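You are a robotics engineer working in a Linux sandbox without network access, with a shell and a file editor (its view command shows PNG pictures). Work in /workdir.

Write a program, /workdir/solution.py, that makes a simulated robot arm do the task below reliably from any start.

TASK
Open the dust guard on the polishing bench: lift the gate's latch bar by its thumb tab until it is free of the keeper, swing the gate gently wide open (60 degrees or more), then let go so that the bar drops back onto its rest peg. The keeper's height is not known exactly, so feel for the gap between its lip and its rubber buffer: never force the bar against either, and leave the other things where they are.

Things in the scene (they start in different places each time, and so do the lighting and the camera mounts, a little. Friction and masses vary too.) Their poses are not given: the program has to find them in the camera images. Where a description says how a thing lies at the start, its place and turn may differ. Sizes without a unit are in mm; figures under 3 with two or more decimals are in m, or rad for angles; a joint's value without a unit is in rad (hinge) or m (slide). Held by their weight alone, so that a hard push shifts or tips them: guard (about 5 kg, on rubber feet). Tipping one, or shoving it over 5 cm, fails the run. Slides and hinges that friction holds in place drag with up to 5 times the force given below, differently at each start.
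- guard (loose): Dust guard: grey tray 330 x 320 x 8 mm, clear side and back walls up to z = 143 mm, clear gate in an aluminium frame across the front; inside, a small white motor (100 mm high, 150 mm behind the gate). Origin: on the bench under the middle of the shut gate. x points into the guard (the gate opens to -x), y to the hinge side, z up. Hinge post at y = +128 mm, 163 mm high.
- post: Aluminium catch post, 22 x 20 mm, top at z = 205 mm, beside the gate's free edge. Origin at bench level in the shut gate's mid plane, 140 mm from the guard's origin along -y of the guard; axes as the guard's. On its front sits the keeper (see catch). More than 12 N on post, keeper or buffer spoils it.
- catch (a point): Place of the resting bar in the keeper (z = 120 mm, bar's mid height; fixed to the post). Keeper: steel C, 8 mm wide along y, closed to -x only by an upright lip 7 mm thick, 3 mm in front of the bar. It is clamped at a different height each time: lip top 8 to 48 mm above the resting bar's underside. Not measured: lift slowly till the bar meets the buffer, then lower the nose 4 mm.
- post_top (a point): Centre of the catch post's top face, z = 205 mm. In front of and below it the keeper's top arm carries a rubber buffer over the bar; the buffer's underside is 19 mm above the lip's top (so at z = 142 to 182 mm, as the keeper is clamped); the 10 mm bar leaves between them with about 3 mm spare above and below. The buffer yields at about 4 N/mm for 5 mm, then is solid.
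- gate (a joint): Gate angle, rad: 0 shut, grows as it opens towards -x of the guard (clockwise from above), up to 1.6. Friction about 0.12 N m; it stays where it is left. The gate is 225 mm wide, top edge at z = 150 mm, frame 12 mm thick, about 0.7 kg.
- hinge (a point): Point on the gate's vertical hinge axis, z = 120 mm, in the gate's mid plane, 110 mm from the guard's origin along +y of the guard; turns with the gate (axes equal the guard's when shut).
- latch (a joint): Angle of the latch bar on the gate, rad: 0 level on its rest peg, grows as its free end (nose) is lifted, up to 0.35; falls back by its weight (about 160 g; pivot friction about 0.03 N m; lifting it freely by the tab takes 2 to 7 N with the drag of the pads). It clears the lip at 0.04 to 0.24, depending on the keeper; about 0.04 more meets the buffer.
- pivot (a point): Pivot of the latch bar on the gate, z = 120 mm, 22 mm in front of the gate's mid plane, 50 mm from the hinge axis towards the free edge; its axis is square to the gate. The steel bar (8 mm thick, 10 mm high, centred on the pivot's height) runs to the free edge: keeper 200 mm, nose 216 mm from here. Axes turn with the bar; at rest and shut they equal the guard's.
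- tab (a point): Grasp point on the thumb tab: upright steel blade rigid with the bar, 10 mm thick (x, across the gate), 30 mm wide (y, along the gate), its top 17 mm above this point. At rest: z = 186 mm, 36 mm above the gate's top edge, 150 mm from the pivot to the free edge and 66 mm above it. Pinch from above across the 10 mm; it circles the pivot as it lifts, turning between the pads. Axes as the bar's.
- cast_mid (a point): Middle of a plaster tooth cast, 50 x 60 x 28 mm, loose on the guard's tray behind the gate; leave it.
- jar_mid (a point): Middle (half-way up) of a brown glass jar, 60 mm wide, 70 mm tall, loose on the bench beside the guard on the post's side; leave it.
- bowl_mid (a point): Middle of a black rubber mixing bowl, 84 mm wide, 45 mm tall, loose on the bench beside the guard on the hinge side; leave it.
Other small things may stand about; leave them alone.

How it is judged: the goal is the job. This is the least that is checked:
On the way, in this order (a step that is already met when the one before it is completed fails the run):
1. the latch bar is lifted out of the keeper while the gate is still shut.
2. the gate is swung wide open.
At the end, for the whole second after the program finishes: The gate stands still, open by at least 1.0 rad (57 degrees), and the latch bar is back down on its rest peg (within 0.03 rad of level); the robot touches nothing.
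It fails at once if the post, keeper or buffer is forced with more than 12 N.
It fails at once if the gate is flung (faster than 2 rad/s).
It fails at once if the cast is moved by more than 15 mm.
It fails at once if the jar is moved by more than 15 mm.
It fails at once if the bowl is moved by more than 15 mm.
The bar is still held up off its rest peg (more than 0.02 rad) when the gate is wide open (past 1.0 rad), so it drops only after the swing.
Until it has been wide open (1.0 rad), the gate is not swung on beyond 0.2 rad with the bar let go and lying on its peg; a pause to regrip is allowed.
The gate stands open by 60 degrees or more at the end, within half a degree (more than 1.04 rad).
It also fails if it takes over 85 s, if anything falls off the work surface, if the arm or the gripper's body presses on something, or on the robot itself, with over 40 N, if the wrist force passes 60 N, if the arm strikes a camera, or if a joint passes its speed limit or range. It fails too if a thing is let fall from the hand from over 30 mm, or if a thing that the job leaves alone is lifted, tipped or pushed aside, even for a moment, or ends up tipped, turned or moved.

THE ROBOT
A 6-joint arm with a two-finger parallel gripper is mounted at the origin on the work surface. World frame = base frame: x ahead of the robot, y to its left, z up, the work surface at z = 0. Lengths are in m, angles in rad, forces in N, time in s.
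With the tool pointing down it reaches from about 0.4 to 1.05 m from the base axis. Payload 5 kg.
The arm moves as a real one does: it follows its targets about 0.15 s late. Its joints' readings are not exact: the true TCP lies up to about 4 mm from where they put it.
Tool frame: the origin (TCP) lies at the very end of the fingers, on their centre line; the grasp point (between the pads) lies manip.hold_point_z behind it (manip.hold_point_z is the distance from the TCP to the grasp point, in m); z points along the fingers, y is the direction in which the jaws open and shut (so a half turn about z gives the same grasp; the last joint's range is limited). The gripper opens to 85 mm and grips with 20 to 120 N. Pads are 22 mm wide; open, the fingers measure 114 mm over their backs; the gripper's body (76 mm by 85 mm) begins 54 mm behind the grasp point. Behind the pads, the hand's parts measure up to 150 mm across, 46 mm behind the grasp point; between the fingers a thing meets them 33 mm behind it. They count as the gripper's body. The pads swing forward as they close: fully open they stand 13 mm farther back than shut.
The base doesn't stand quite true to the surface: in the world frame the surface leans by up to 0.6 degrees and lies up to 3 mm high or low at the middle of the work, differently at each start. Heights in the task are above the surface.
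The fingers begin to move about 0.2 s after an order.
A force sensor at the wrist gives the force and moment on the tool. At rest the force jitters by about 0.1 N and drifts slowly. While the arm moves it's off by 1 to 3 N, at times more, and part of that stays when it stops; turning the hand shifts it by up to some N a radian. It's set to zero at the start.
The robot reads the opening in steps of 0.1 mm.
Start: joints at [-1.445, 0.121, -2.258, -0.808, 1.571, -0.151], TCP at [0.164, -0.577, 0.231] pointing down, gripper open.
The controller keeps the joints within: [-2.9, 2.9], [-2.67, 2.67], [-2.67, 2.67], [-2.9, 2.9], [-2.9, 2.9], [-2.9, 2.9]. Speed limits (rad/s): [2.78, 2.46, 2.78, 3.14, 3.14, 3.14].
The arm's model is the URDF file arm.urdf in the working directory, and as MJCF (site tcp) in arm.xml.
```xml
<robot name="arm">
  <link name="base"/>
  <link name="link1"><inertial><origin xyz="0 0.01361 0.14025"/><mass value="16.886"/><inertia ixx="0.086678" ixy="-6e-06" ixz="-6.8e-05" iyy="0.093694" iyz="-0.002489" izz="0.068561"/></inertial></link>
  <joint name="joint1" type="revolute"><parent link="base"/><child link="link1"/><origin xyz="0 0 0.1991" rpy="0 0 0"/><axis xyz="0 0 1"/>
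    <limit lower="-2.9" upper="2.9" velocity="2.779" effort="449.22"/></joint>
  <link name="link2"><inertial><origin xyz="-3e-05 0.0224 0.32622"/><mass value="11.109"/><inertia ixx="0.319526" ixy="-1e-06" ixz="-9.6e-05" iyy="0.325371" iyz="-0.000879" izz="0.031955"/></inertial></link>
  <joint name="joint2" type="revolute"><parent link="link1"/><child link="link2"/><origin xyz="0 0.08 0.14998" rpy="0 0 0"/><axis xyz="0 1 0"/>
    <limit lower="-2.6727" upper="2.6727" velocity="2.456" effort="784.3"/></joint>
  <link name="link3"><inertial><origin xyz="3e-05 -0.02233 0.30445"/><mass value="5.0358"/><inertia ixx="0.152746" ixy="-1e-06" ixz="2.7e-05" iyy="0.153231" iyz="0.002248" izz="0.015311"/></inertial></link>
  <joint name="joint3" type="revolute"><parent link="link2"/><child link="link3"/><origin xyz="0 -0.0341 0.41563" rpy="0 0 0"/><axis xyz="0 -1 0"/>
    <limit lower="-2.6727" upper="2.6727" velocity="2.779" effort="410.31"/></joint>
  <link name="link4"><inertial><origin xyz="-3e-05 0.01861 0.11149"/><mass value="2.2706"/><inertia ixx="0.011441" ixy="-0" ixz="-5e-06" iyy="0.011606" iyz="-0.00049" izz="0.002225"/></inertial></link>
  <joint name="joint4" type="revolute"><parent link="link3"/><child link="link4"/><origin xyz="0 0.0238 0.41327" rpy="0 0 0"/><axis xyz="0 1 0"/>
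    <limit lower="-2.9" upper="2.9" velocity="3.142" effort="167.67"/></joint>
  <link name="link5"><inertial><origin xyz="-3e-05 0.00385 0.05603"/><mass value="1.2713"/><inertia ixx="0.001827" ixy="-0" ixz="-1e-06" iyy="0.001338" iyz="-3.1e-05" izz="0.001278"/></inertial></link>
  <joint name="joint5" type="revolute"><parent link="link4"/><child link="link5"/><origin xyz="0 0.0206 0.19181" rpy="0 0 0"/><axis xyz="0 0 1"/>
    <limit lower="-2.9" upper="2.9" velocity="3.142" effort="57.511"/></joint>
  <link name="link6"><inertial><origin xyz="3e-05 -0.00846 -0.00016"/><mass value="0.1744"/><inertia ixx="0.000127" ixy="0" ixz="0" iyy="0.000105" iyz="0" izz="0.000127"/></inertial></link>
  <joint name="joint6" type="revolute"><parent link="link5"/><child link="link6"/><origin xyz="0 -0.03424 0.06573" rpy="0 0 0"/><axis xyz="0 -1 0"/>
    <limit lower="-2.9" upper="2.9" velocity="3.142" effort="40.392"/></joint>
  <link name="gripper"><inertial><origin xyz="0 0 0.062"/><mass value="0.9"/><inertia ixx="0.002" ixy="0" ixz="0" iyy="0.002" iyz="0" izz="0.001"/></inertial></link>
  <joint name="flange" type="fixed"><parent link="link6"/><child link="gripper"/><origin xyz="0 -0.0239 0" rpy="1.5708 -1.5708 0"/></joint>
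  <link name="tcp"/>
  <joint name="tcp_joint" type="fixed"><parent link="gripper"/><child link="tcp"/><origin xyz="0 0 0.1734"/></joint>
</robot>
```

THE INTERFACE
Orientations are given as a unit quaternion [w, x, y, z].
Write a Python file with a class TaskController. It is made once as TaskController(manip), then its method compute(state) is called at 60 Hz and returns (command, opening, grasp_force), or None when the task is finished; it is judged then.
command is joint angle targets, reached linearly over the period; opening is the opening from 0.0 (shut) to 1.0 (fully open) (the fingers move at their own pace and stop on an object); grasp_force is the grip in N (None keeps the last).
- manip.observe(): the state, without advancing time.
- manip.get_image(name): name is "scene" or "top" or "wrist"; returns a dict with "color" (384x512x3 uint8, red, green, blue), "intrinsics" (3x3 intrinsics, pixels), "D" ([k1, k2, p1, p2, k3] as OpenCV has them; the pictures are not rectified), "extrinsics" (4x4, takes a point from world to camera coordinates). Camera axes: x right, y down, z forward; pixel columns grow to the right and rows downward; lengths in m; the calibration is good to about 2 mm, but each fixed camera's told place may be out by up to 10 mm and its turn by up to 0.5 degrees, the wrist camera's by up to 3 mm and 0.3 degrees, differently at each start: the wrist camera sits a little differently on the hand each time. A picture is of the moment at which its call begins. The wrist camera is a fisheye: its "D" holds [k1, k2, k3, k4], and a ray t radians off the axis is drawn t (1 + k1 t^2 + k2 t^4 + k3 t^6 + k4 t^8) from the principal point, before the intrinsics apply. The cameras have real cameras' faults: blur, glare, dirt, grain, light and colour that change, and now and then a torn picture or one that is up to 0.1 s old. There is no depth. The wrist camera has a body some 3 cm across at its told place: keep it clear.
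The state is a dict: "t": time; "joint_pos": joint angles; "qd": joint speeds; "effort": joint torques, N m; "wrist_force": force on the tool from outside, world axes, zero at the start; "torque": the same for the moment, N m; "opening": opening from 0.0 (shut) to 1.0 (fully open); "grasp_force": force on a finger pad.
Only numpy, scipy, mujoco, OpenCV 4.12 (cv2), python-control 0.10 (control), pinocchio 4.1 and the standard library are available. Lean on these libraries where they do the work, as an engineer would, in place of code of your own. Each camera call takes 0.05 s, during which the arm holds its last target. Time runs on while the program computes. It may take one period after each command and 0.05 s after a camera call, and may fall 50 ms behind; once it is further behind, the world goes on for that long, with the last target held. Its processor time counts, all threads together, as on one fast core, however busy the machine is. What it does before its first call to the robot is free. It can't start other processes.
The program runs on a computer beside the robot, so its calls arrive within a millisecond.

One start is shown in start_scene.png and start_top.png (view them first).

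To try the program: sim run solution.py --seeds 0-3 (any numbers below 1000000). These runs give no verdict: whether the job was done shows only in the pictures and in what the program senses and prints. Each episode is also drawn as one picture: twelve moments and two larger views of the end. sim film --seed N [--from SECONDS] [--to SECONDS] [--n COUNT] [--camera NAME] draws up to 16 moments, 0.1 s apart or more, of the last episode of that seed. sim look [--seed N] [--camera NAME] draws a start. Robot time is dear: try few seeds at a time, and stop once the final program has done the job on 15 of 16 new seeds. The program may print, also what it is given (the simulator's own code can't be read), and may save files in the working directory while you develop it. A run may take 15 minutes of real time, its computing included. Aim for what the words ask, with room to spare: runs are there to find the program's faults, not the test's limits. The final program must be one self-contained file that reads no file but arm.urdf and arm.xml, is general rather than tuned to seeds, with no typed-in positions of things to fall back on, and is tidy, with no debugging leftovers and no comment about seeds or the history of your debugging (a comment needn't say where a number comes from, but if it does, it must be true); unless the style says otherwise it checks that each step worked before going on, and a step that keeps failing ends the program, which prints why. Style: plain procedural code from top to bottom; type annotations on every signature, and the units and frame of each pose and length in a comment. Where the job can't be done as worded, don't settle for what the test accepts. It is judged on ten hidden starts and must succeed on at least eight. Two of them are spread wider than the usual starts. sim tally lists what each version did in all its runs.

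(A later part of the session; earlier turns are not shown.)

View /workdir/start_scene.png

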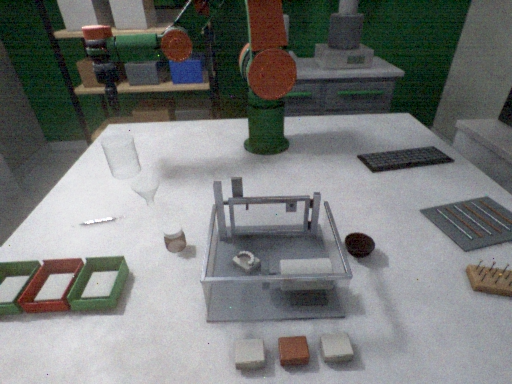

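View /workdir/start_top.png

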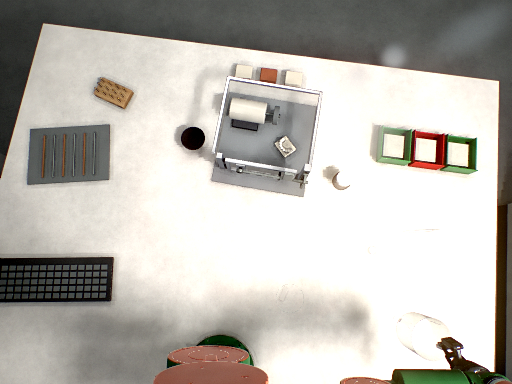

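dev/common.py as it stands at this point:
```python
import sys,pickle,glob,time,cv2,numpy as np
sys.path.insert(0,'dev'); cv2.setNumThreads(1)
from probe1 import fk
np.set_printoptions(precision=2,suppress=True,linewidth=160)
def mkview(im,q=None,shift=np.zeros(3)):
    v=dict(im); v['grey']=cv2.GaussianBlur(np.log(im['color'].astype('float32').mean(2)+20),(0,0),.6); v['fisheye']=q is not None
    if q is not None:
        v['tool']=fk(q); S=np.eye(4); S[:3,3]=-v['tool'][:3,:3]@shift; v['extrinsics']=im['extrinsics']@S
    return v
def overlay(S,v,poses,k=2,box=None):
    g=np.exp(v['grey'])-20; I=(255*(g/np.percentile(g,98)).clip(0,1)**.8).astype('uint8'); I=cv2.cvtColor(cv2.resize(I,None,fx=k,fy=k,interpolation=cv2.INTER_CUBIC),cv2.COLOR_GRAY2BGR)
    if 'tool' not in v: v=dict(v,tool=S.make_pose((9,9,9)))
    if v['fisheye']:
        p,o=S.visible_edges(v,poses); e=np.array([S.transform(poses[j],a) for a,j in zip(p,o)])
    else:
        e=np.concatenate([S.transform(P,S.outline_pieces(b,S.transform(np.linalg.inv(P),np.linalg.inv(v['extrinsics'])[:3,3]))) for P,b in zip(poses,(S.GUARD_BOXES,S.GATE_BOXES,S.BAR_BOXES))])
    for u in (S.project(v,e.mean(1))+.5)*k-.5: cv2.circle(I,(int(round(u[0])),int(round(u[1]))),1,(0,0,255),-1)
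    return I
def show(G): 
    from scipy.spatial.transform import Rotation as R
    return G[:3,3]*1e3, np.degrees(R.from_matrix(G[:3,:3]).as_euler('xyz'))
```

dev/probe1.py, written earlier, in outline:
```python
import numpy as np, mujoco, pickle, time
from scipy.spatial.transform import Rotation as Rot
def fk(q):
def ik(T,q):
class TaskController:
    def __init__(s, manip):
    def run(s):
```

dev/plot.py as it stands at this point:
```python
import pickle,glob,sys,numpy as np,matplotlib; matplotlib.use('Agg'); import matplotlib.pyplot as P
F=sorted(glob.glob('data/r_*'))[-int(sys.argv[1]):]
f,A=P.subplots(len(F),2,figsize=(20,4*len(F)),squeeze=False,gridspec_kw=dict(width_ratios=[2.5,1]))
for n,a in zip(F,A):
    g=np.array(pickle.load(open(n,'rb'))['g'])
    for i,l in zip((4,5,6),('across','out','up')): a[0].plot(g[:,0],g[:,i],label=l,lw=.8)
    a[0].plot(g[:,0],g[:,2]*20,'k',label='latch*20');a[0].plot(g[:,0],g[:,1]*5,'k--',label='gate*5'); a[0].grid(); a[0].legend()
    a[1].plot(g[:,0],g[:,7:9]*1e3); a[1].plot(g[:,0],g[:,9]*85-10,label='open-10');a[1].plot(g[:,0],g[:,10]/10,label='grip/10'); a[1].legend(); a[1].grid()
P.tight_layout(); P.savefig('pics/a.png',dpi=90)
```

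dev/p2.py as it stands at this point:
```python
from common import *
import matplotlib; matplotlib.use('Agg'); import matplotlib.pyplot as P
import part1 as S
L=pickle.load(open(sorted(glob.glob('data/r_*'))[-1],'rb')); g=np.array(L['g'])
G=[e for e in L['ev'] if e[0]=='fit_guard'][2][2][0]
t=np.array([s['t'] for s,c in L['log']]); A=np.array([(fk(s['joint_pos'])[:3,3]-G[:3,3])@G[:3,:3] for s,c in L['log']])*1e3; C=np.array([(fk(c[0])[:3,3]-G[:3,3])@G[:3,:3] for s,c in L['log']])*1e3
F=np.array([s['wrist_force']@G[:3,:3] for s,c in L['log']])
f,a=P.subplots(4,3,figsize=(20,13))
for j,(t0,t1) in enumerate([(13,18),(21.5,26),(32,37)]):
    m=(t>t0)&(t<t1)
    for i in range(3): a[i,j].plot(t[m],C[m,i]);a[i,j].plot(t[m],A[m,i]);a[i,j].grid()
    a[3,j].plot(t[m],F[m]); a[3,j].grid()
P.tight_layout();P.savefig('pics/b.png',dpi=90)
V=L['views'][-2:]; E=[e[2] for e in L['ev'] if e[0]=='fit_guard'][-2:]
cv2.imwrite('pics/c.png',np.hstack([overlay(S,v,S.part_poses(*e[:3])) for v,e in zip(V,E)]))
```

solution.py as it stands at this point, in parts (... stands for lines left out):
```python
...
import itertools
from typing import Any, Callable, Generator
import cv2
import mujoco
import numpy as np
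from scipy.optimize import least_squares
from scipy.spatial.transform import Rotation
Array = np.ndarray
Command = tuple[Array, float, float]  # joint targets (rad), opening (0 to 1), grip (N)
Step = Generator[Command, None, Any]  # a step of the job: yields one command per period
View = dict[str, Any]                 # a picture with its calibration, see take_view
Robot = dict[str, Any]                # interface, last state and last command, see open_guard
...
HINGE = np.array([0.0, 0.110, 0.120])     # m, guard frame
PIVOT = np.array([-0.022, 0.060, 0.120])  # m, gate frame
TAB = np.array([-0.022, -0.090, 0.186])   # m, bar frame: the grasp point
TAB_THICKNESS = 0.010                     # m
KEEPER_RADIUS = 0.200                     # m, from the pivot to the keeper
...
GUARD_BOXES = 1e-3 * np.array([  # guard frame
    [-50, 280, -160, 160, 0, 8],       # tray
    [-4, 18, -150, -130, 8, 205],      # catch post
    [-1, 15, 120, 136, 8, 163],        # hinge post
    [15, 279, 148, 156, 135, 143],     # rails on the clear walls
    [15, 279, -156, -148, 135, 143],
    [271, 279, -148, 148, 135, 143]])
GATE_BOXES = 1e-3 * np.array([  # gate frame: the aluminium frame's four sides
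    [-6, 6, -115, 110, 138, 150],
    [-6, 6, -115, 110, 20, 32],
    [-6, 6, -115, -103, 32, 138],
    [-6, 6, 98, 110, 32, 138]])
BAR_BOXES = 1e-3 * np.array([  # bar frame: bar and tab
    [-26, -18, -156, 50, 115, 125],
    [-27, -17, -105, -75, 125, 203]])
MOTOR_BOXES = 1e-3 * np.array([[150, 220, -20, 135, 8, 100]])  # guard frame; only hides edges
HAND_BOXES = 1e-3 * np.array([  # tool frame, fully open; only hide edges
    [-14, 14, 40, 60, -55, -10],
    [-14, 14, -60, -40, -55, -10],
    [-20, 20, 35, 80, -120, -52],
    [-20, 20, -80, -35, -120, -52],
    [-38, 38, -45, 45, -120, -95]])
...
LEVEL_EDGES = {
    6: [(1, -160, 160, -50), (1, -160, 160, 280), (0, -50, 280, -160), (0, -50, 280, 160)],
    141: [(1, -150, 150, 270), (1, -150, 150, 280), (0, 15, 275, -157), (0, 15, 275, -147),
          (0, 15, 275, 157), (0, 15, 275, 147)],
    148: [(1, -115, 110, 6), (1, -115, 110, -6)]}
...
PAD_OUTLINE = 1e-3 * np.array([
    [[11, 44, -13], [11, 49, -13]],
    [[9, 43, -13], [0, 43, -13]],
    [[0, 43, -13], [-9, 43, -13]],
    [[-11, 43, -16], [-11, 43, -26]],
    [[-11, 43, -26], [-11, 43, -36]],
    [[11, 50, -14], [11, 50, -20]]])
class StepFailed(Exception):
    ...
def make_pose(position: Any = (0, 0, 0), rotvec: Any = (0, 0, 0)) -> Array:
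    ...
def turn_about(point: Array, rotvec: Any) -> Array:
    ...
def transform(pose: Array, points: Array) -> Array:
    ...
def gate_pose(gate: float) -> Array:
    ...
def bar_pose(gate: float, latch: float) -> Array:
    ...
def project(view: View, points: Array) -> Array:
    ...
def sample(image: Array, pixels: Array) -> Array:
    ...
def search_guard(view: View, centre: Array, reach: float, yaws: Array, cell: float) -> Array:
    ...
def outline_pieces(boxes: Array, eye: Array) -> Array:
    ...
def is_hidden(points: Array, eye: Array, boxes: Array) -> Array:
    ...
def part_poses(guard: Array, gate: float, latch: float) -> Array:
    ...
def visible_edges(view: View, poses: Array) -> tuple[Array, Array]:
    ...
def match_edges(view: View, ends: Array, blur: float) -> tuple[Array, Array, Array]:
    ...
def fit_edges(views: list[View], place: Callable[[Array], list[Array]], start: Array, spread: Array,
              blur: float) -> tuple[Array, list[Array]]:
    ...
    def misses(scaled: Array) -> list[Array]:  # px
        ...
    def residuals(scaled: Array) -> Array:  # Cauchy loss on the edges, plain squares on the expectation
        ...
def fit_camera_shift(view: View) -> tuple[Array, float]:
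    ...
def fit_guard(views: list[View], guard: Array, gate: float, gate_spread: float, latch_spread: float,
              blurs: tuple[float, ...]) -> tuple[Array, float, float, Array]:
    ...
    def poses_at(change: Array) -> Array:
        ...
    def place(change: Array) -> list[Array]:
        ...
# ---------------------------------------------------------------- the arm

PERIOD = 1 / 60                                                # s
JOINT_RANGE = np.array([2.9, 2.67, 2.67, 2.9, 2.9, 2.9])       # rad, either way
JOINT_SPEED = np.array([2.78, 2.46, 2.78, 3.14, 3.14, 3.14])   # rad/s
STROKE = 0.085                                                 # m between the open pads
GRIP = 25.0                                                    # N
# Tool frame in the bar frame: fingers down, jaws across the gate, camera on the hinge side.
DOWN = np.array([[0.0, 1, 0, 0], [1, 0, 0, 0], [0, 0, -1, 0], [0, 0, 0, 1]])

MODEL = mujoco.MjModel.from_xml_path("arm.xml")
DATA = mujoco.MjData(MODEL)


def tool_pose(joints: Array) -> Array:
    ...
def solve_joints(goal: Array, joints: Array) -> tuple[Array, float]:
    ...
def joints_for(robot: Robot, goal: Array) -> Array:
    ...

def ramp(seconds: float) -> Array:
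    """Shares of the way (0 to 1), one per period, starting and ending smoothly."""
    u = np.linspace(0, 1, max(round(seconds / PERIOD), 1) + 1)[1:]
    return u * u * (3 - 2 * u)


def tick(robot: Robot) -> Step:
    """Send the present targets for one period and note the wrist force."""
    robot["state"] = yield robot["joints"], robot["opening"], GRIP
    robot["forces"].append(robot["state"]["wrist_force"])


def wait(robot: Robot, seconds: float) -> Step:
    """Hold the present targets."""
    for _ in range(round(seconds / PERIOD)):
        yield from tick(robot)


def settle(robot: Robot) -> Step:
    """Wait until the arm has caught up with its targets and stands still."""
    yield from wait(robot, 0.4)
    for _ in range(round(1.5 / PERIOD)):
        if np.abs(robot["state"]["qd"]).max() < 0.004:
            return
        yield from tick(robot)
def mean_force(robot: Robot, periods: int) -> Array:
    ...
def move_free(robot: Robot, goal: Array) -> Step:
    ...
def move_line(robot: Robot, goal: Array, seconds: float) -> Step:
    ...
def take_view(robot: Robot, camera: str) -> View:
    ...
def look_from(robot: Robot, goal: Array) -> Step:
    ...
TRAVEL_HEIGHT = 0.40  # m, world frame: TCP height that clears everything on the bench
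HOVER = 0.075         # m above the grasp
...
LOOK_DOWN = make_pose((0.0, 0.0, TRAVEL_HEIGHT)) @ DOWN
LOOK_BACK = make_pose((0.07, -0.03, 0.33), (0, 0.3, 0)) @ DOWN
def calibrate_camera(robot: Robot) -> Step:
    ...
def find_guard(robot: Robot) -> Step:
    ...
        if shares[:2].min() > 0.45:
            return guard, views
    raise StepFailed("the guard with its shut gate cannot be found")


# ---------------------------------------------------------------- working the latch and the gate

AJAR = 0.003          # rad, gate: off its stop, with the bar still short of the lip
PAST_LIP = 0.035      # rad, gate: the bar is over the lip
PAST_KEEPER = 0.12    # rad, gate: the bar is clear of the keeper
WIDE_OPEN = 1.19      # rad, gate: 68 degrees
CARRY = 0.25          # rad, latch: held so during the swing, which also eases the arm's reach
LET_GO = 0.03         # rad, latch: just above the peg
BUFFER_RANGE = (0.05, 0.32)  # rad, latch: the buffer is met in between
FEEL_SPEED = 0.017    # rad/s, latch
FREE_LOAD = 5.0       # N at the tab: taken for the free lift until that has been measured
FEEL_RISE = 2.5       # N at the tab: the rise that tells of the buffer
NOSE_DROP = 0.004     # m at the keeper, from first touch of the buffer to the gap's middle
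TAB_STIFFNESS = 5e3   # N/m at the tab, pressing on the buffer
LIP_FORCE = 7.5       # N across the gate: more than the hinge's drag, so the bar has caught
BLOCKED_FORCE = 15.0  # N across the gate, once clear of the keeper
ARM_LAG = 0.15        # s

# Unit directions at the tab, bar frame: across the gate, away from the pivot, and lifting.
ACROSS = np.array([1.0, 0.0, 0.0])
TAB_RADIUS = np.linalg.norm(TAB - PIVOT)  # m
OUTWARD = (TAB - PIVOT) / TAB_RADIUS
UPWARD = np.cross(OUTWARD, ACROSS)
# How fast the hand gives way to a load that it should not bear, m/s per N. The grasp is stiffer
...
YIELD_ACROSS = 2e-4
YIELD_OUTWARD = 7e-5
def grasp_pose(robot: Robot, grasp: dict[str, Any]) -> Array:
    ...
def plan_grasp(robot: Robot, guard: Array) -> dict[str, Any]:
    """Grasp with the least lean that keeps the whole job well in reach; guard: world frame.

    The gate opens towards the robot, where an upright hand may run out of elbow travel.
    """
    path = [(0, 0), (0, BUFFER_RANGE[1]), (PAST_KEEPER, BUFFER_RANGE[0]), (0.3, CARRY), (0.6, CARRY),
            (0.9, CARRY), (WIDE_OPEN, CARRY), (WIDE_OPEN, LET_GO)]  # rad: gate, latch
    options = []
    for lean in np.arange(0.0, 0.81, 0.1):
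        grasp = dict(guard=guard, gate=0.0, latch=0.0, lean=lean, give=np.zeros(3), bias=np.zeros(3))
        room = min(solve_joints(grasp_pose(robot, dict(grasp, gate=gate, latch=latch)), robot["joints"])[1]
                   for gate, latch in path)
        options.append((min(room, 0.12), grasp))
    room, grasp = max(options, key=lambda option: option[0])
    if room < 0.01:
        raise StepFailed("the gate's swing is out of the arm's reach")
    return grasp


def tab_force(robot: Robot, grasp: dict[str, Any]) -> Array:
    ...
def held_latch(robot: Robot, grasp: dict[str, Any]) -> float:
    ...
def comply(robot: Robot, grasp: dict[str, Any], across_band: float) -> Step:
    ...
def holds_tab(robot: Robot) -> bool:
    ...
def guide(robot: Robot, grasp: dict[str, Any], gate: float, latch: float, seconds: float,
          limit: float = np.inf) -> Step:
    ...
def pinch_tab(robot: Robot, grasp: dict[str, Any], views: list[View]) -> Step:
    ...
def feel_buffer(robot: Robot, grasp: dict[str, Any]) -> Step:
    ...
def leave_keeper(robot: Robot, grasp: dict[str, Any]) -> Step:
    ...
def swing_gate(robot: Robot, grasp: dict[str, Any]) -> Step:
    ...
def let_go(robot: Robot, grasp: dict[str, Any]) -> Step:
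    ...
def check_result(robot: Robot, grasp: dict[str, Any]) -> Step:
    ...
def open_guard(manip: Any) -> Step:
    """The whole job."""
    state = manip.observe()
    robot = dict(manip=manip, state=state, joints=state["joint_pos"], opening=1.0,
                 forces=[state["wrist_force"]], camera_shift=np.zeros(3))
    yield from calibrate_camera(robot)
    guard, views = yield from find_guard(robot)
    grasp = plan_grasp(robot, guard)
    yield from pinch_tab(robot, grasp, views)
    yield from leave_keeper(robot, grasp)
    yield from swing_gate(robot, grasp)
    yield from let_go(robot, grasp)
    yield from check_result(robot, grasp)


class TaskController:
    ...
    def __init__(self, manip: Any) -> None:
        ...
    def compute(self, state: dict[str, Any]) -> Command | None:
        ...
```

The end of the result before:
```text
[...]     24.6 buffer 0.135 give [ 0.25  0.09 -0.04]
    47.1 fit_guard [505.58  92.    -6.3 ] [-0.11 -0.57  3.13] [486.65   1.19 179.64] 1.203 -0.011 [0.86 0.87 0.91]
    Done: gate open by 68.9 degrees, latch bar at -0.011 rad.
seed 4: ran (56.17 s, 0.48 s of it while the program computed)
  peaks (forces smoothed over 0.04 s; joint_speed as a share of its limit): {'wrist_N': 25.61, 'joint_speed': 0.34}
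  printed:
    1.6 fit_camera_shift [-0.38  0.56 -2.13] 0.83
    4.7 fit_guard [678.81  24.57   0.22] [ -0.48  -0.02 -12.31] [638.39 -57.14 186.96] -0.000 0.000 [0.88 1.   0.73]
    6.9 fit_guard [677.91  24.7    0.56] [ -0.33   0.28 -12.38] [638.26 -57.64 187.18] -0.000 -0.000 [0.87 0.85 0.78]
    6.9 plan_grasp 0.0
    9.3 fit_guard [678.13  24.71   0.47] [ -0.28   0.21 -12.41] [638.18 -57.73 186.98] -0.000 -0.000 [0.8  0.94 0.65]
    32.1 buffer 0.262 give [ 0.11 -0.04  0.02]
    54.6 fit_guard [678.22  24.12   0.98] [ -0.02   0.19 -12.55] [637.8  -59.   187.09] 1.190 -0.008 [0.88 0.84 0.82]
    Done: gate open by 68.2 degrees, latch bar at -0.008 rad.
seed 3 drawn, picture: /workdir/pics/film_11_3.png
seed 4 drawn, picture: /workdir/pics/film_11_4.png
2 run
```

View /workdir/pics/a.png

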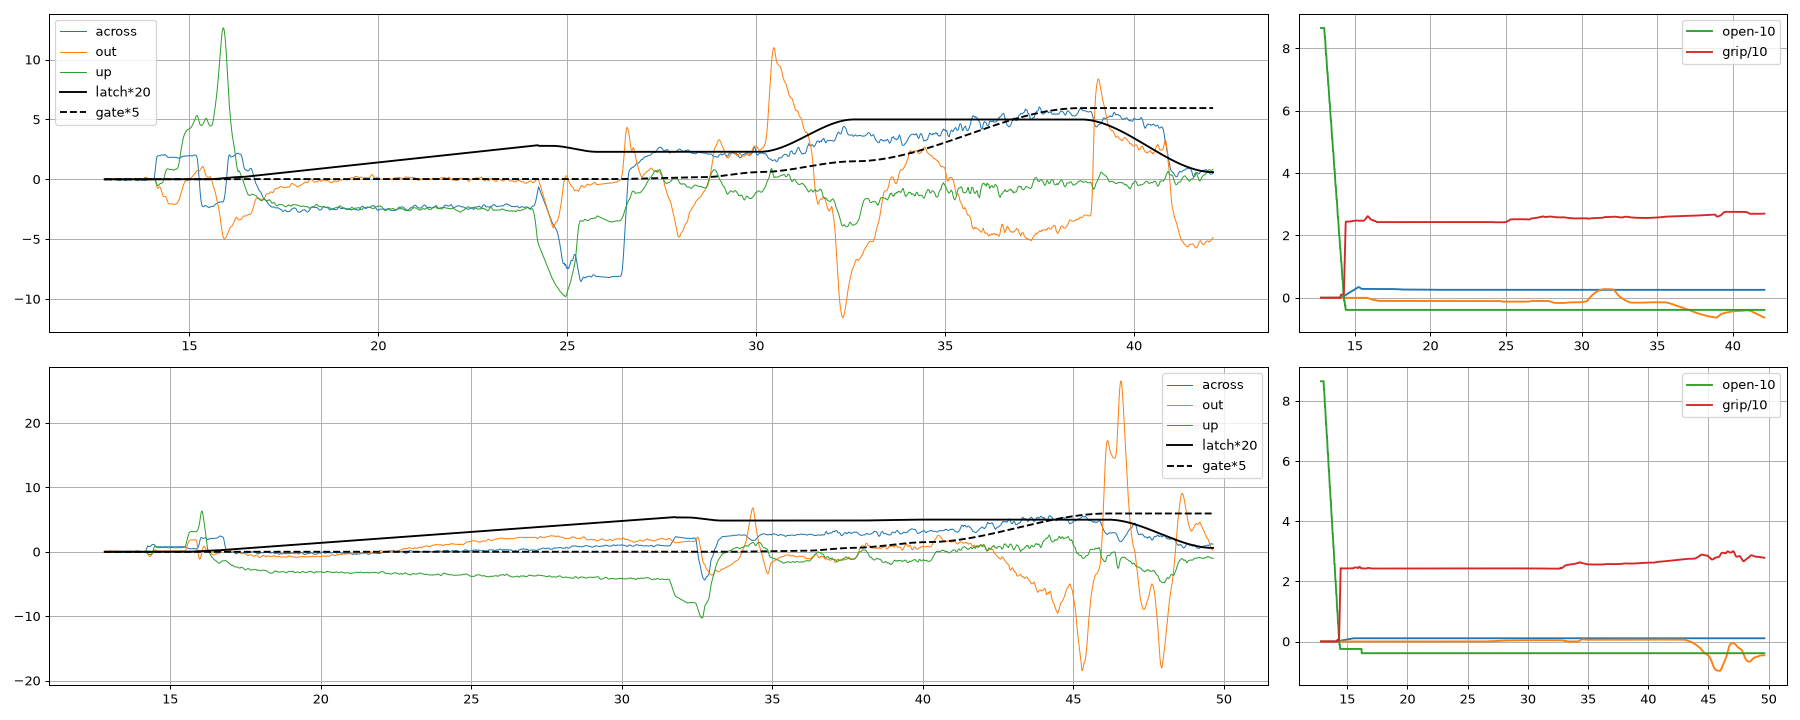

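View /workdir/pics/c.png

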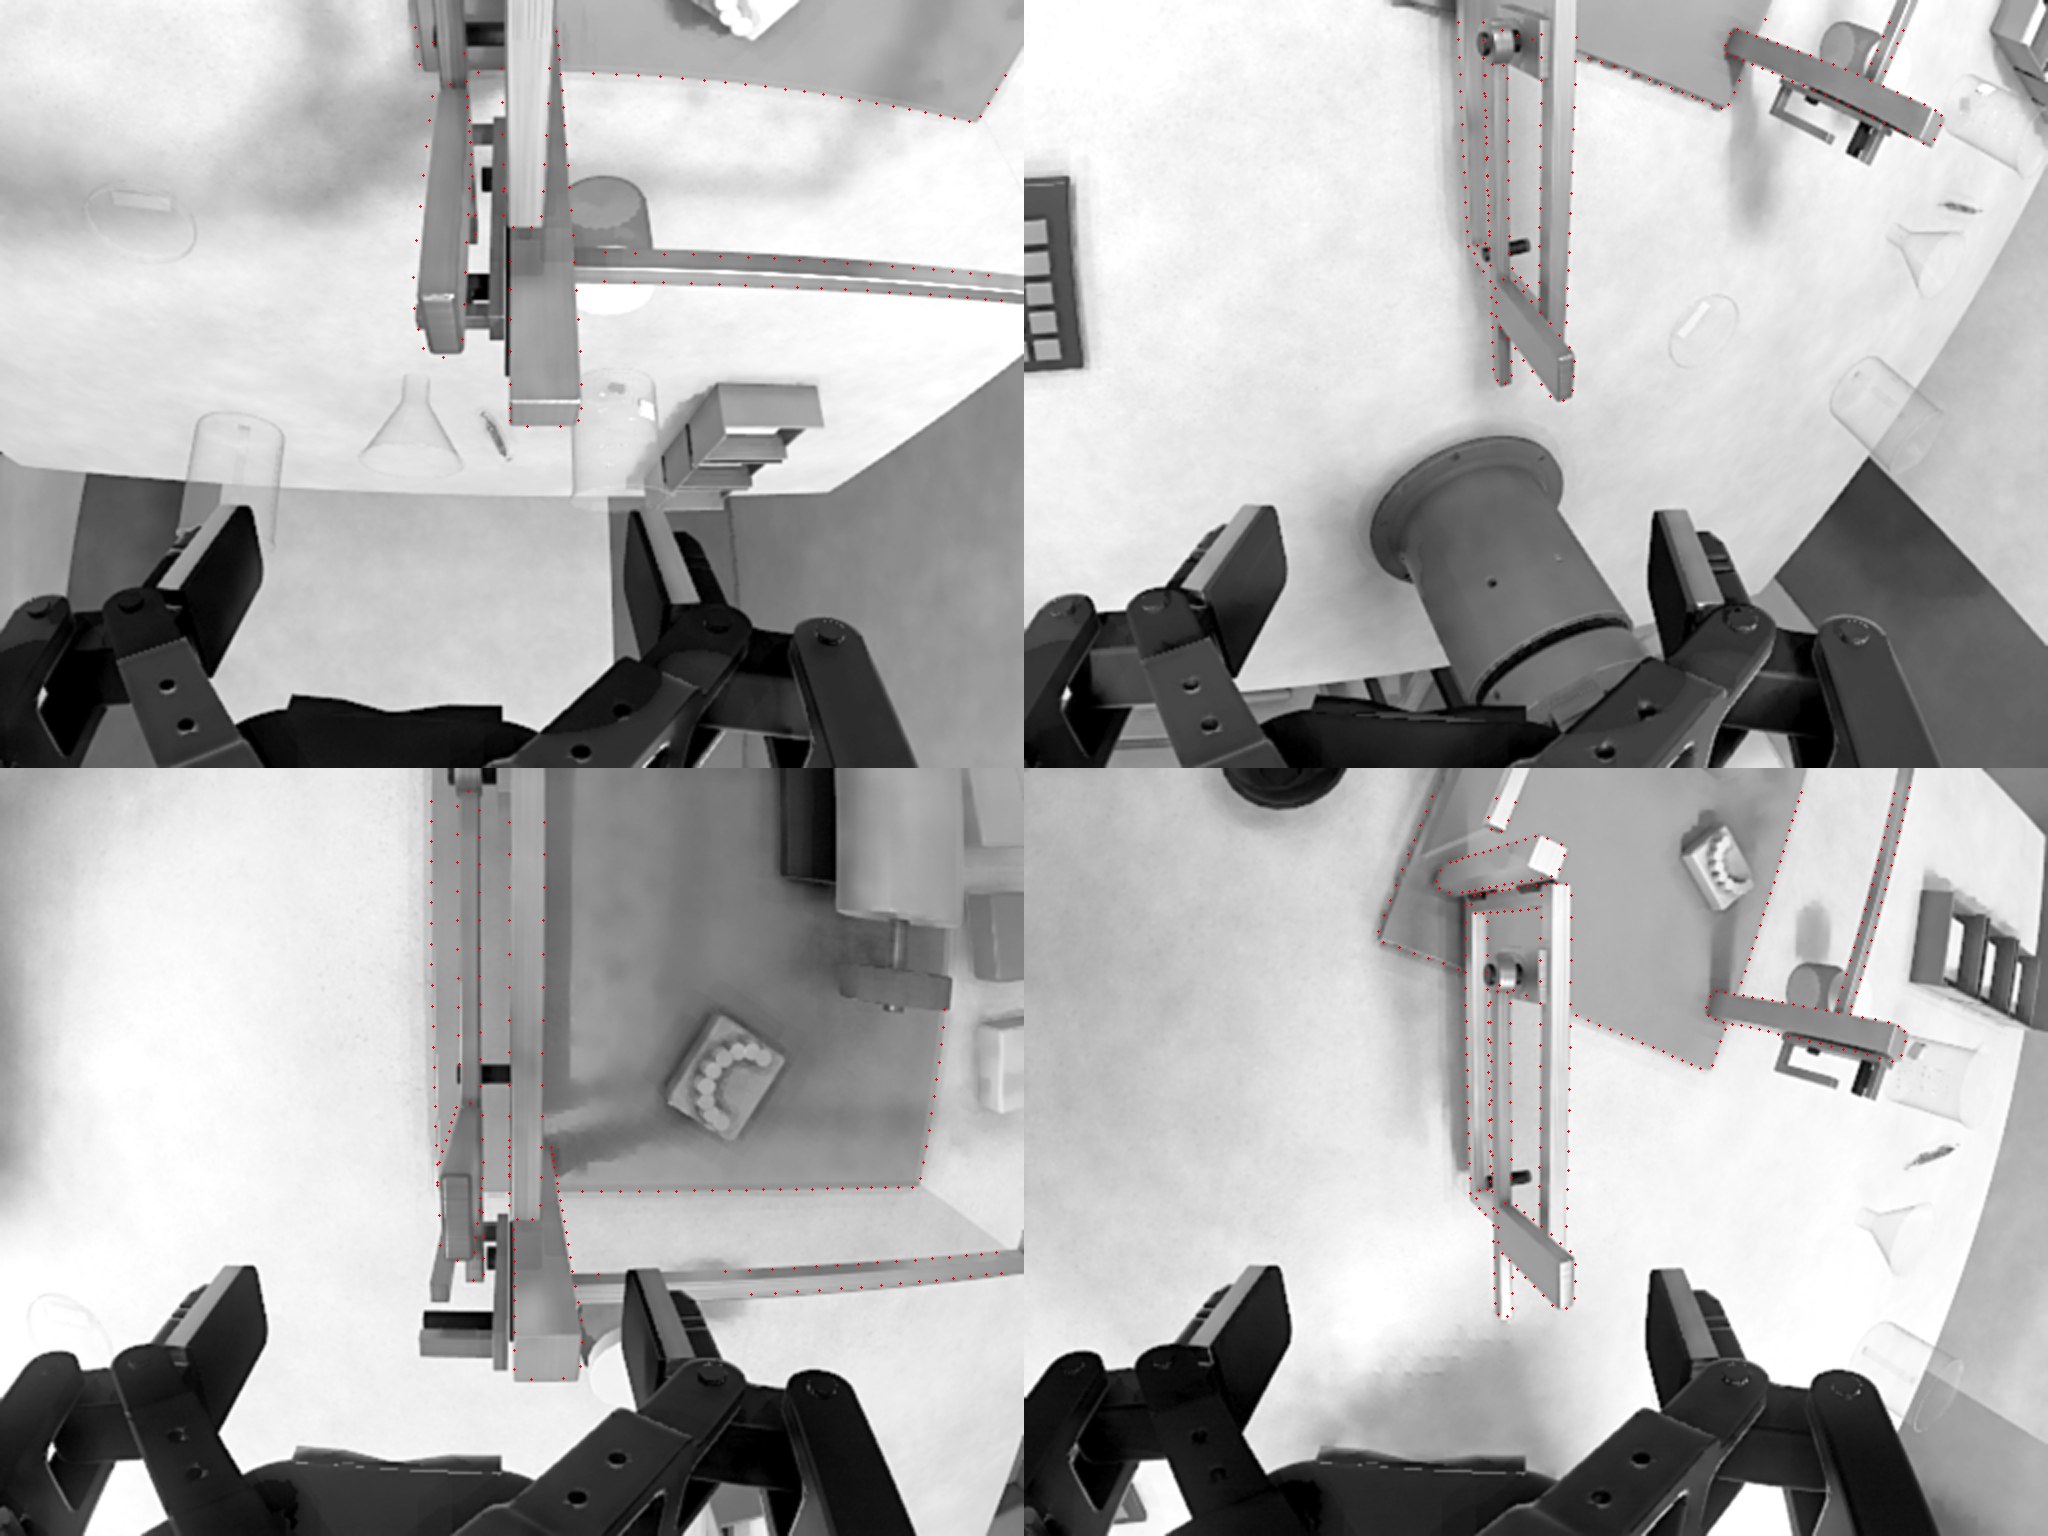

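```bash
cd /workdir; cat > dev/id.py <<'E'
from common import *
from probe1 import M,D
import mujoco
from scipy.optimize import least_squares
from scipy.signal import lfilter
import matplotlib; matplotlib.use('Agg'); import matplotlib.pyplot as P
f,A=P.subplots(6,3,figsize=(22,14))
for k,fn in enumerate(sorted(glob.glob('data/r_*'))[-3:]):
    L=pickle.load(open(fn,'rb')); g=np.array(L['g'])
    t=np.array([s['t'] for s,c in L['log']]); m=(t>g[0,0]-2)&(t<g[-1,0]); t=t[m]
    Q=np.array([s['joint_pos'] for s,c in L['log']])[m]; C=np.array([c[0] for s,c in L['log']])[m]
    for j in range(6):
        def ref(lag,tau):
            c=np.interp(t-lag+tau,t,C[:,j]); a=np.exp(-1/60/tau); return lfilter([1-a],[1,-a],c-c[0])+c[0]
        def sim(p):
            r=ref(p[0],.05); d=p[1]*1e-3; q=Q[0,j]; I=0; o=[]
            for x in r:
                u=x-q+I
                if abs(u)>d: q+=u-np.sign(u)*d
                I+=(x-q)/60/p[2]; o.append(q)
            return np.array(o)
        r=least_squares(lambda p:(sim(p)-Q[:,j])[130:]*1e3,[.15,1.5,.4],diff_step=1e-2,bounds=([.06,0,.05],[.3,10,3]))
        print(k,j,r.x.round(3).tolist(),np.std(r.fun).round(2),np.std((Q[:,j]-ref(r.x[0],.05))[130:]*1e3).round(2))
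        A[j,k].plot(t[130:],(Q[:,j]-ref(r.x[0],.05))[130:]*1e3);A[j,k].plot(t[130:],(sim(r.x)-ref(r.x[0],.05))[130:]*1e3)
P.tight_layout();P.savefig('pics/b.png',dpi=85)
E
python dev/id.py
```

View /workdir/pics/b.png

```text
0 0 [0.175, 0.885, 0.67] 0.31 0.49
0 1 [0.177, 0.961, 0.755] 0.28 0.53
0 2 [0.161, 1.294, 1.499] 0.6 1.07
0 3 [0.176, 1.09, 0.298] 0.45 0.51
0 4 [0.18, 0.275, 0.482] 0.64 0.65
0 5 [0.17, 0.736, 2.593] 0.41 0.58
1 0 [0.161, 0.686, 2.155] 0.29 0.53
1 1 [0.177, 0.857, 0.855] 0.43 0.59
1 2 [0.174, 0.987, 1.864] 0.46 0.72
1 3 [0.171, 0.827, 1.001] 0.59 0.72
1 4 [0.168, 0.457, 2.409] 0.5 0.57
1 5 [0.169, 0.738, 1.535] 0.47 0.64
2 0 [0.17, 0.804, 0.515] 0.18 0.27
2 1 [0.168, 1.039, 0.603] 0.2 0.43
2 2 [0.165, 1.111, 1.344] 0.49 0.71
2 3 [0.17, 1.28, 0.389] 0.32 0.44
2 4 [0.169, 0.929, 0.564] 0.23 0.31
2 5 [0.168, 0.858, 0.613] 0.22 0.31
```

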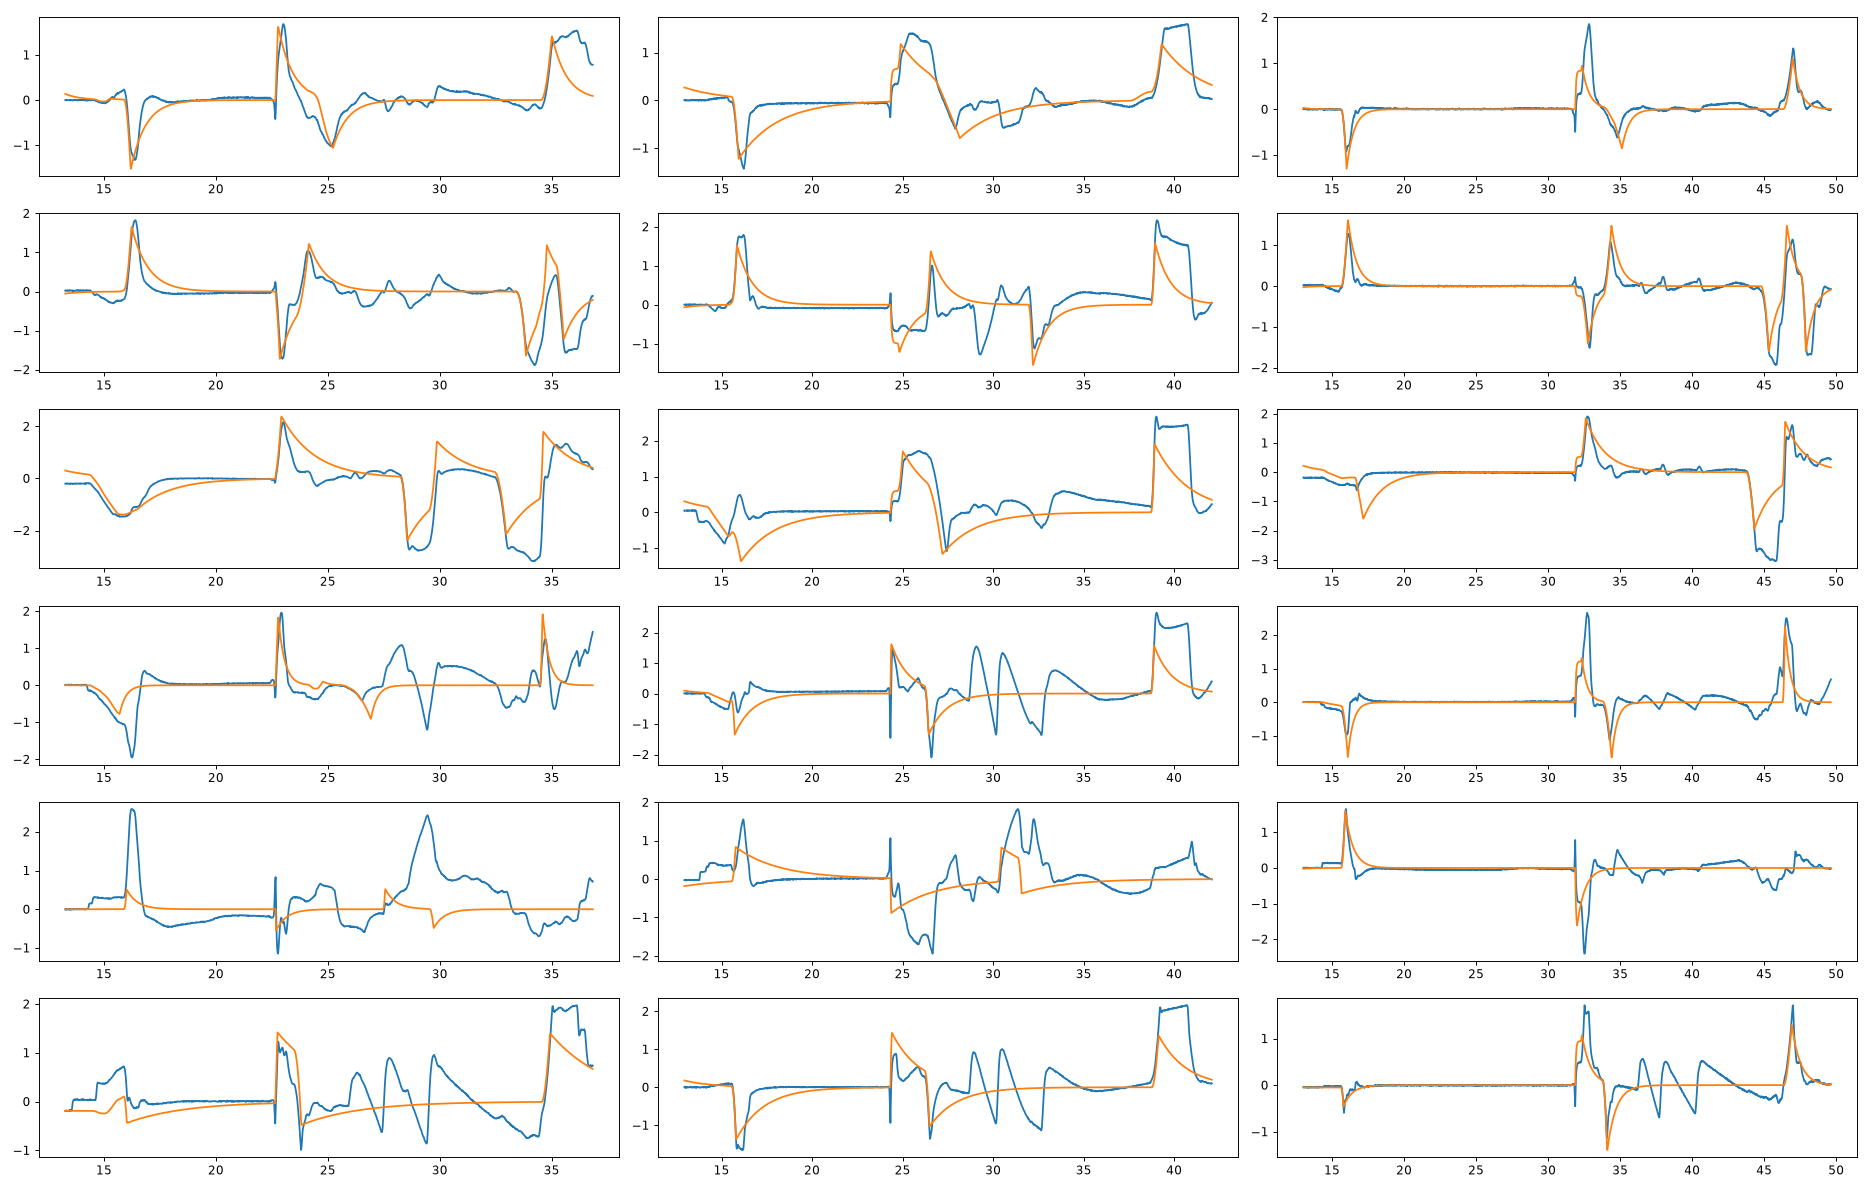

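```bash
cd /workdir; cat > dev/ed.py <<'E'
s=open('solution.py').read()
def rep(a,b):
    global s
    assert s.count(a)==1,(s.count(a),a); s=s.replace(a,b)
def between(a,b,new):
    global s
    i=s.index(a); j=s.index(b,i); s=s[:i]+new+s[j:]
def save(): open('solution.py','w').write(s); open('dev/dbg.py','w').write(s+open('dev/tail.py').read())
E
python - <<'E'
exec(open('dev/ed.py').read())
between('def tick','def wait','''def tick(robot: Robot) -> Step:
    """Send the present targets for one period and note the wrist force.

    A joint that turns round sticks for a moment, which would throw the hand off its path, so
    its target gets a small lead that then fades.
    """
    heading = np.clip(robot["heading"] + (robot["joints"] - robot["last_joints"]) / TURN_ROUND, -1, 1)
    robot["lead"] = robot["lead"] * (1 - PERIOD / LEAD_FADE) + STICTION * (heading - robot["heading"])
    robot["heading"], robot["last_joints"] = heading, robot["joints"]
    robot["state"] = yield robot["joints"] + robot["lead"], robot["opening"], GRIP
    robot["forces"].append(robot["state"]["wrist_force"])


''')
rep('''# Tool frame in the bar''','''ARM_LAG = 0.15     # s
STICTION = 7e-4    # rad: the error at which a joint at rest starts to move
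TURN_ROUND = 2e-4  # rad of target travel in which the lead builds up
LEAD_FADE = 0.6    # s
# Tool frame in the bar''')
rep('ARM_LAG = 0.15        # s\n','')
rep('''opening=1.0,
                 forces''','''opening=1.0,
                 last_joints=state["joint_pos"], heading=np.zeros(6), lead=np.zeros(6),
                 forces''')
rep('AJAR = 0.003          # rad, gate: off its stop, with the bar still short of the lip','AJAR = 0.005          # rad, gate: within the keeper\'s play, off both the stop and the lip')
rep('FEEL_RISE = 2.5 ','FEEL_RISE = 2.0 ')
between('        options.append','    if room < 0.01','''        options.append((min(room, 0.12) - 0.04 * lean, room, grasp))
    _, room, grasp = max(options, key=lambda option: option[0])
''')
rep('Grasp with the least lean that keeps the whole job well in reach','Grasp with just enough lean to keep the whole job well in reach')
save()
E
sim run dev/dbg.py --seeds 3-4; python dev/plot.py 2
```

View /workdir/pics/a.png

```text
seed 3: ran (48.83 s, 0.51 s of it while the program computed)
  peaks (forces smoothed over 0.04 s; joint_speed as a share of its limit): {'wrist_N': 10.12, 'joint_speed': 0.34}
  printed:
    1.6 fit_camera_shift [-0.3   0.58  1.47] 0.83
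    4.8 fit_guard [506.17  96.6   -2.58] [-0.   -0.45  2.72] [487.01   5.6  183.25] -0.000 -0.000 [0.92 0.97 0.79]
    7.0 fit_guard [506.66  96.3   -3.68] [-0.07 -0.56  2.73] [487.14   5.49 182.2 ] -0.000 -0.000 [0.96 0.83 0.78]
    7.0 plan_grasp 0.8
    9.5 fit_guard [506.76  96.33  -3.73] [-0.03 -0.56  2.76] [487.31   5.39 182.09] -0.000 -0.000 [0.74 0.73 0.41]
    24.8 buffer 0.135 give [-0.03  0.08 -0.03]
    47.3 fit_guard [505.61  91.9   -6.97] [ 0.04 -0.53  3.19] [486.96   0.59 178.77] 1.209 -0.008 [0.81 0.9  0.91]
    Done: gate open by 69.3 degrees, latch bar at -0.008 rad.
seed 4: ran (56.22 s, 0.55 s of it while the program computed)
  peaks (forces smoothed over 0.04 s; joint_speed as a share of its limit): {'wrist_N': 18.28, 'joint_speed': 0.34}
  printed:
    1.6 fit_camera_shift [-0.42  0.55 -2.08] 0.83
    4.7 fit_guard [678.8   24.58   0.15] [ -0.52  -0.03 -12.33] [638.36 -56.97 186.95] -0.000 0.000 [0.88 1.   0.75]
    7.0 fit_guard [677.88  24.67   0.51] [ -0.34   0.28 -12.38] [638.23 -57.64 187.15] -0.000 -0.000 [0.86 0.86 0.78]
    7.0 plan_grasp 0.0
    9.4 fit_guard [678.1   24.66   0.4 ] [ -0.29   0.21 -12.4 ] [638.17 -57.74 186.94] -0.000 -0.000 [0.81 0.98 0.67]
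    32.2 buffer 0.263 give [ 0.11 -0.04  0.02]
    54.6 fit_guard [678.4   24.25   1.16] [  0.02   0.18 -12.59] [637.88 -58.97 187.2 ] 1.191 -0.005 [0.86 0.86 0.81]
    Done: gate open by 68.2 degrees, latch bar at -0.005 rad.
seed 3 drawn, picture: /workdir/pics/film_13_3.png
seed 4 drawn, picture: /workdir/pics/film_13_4.png
2 run
```

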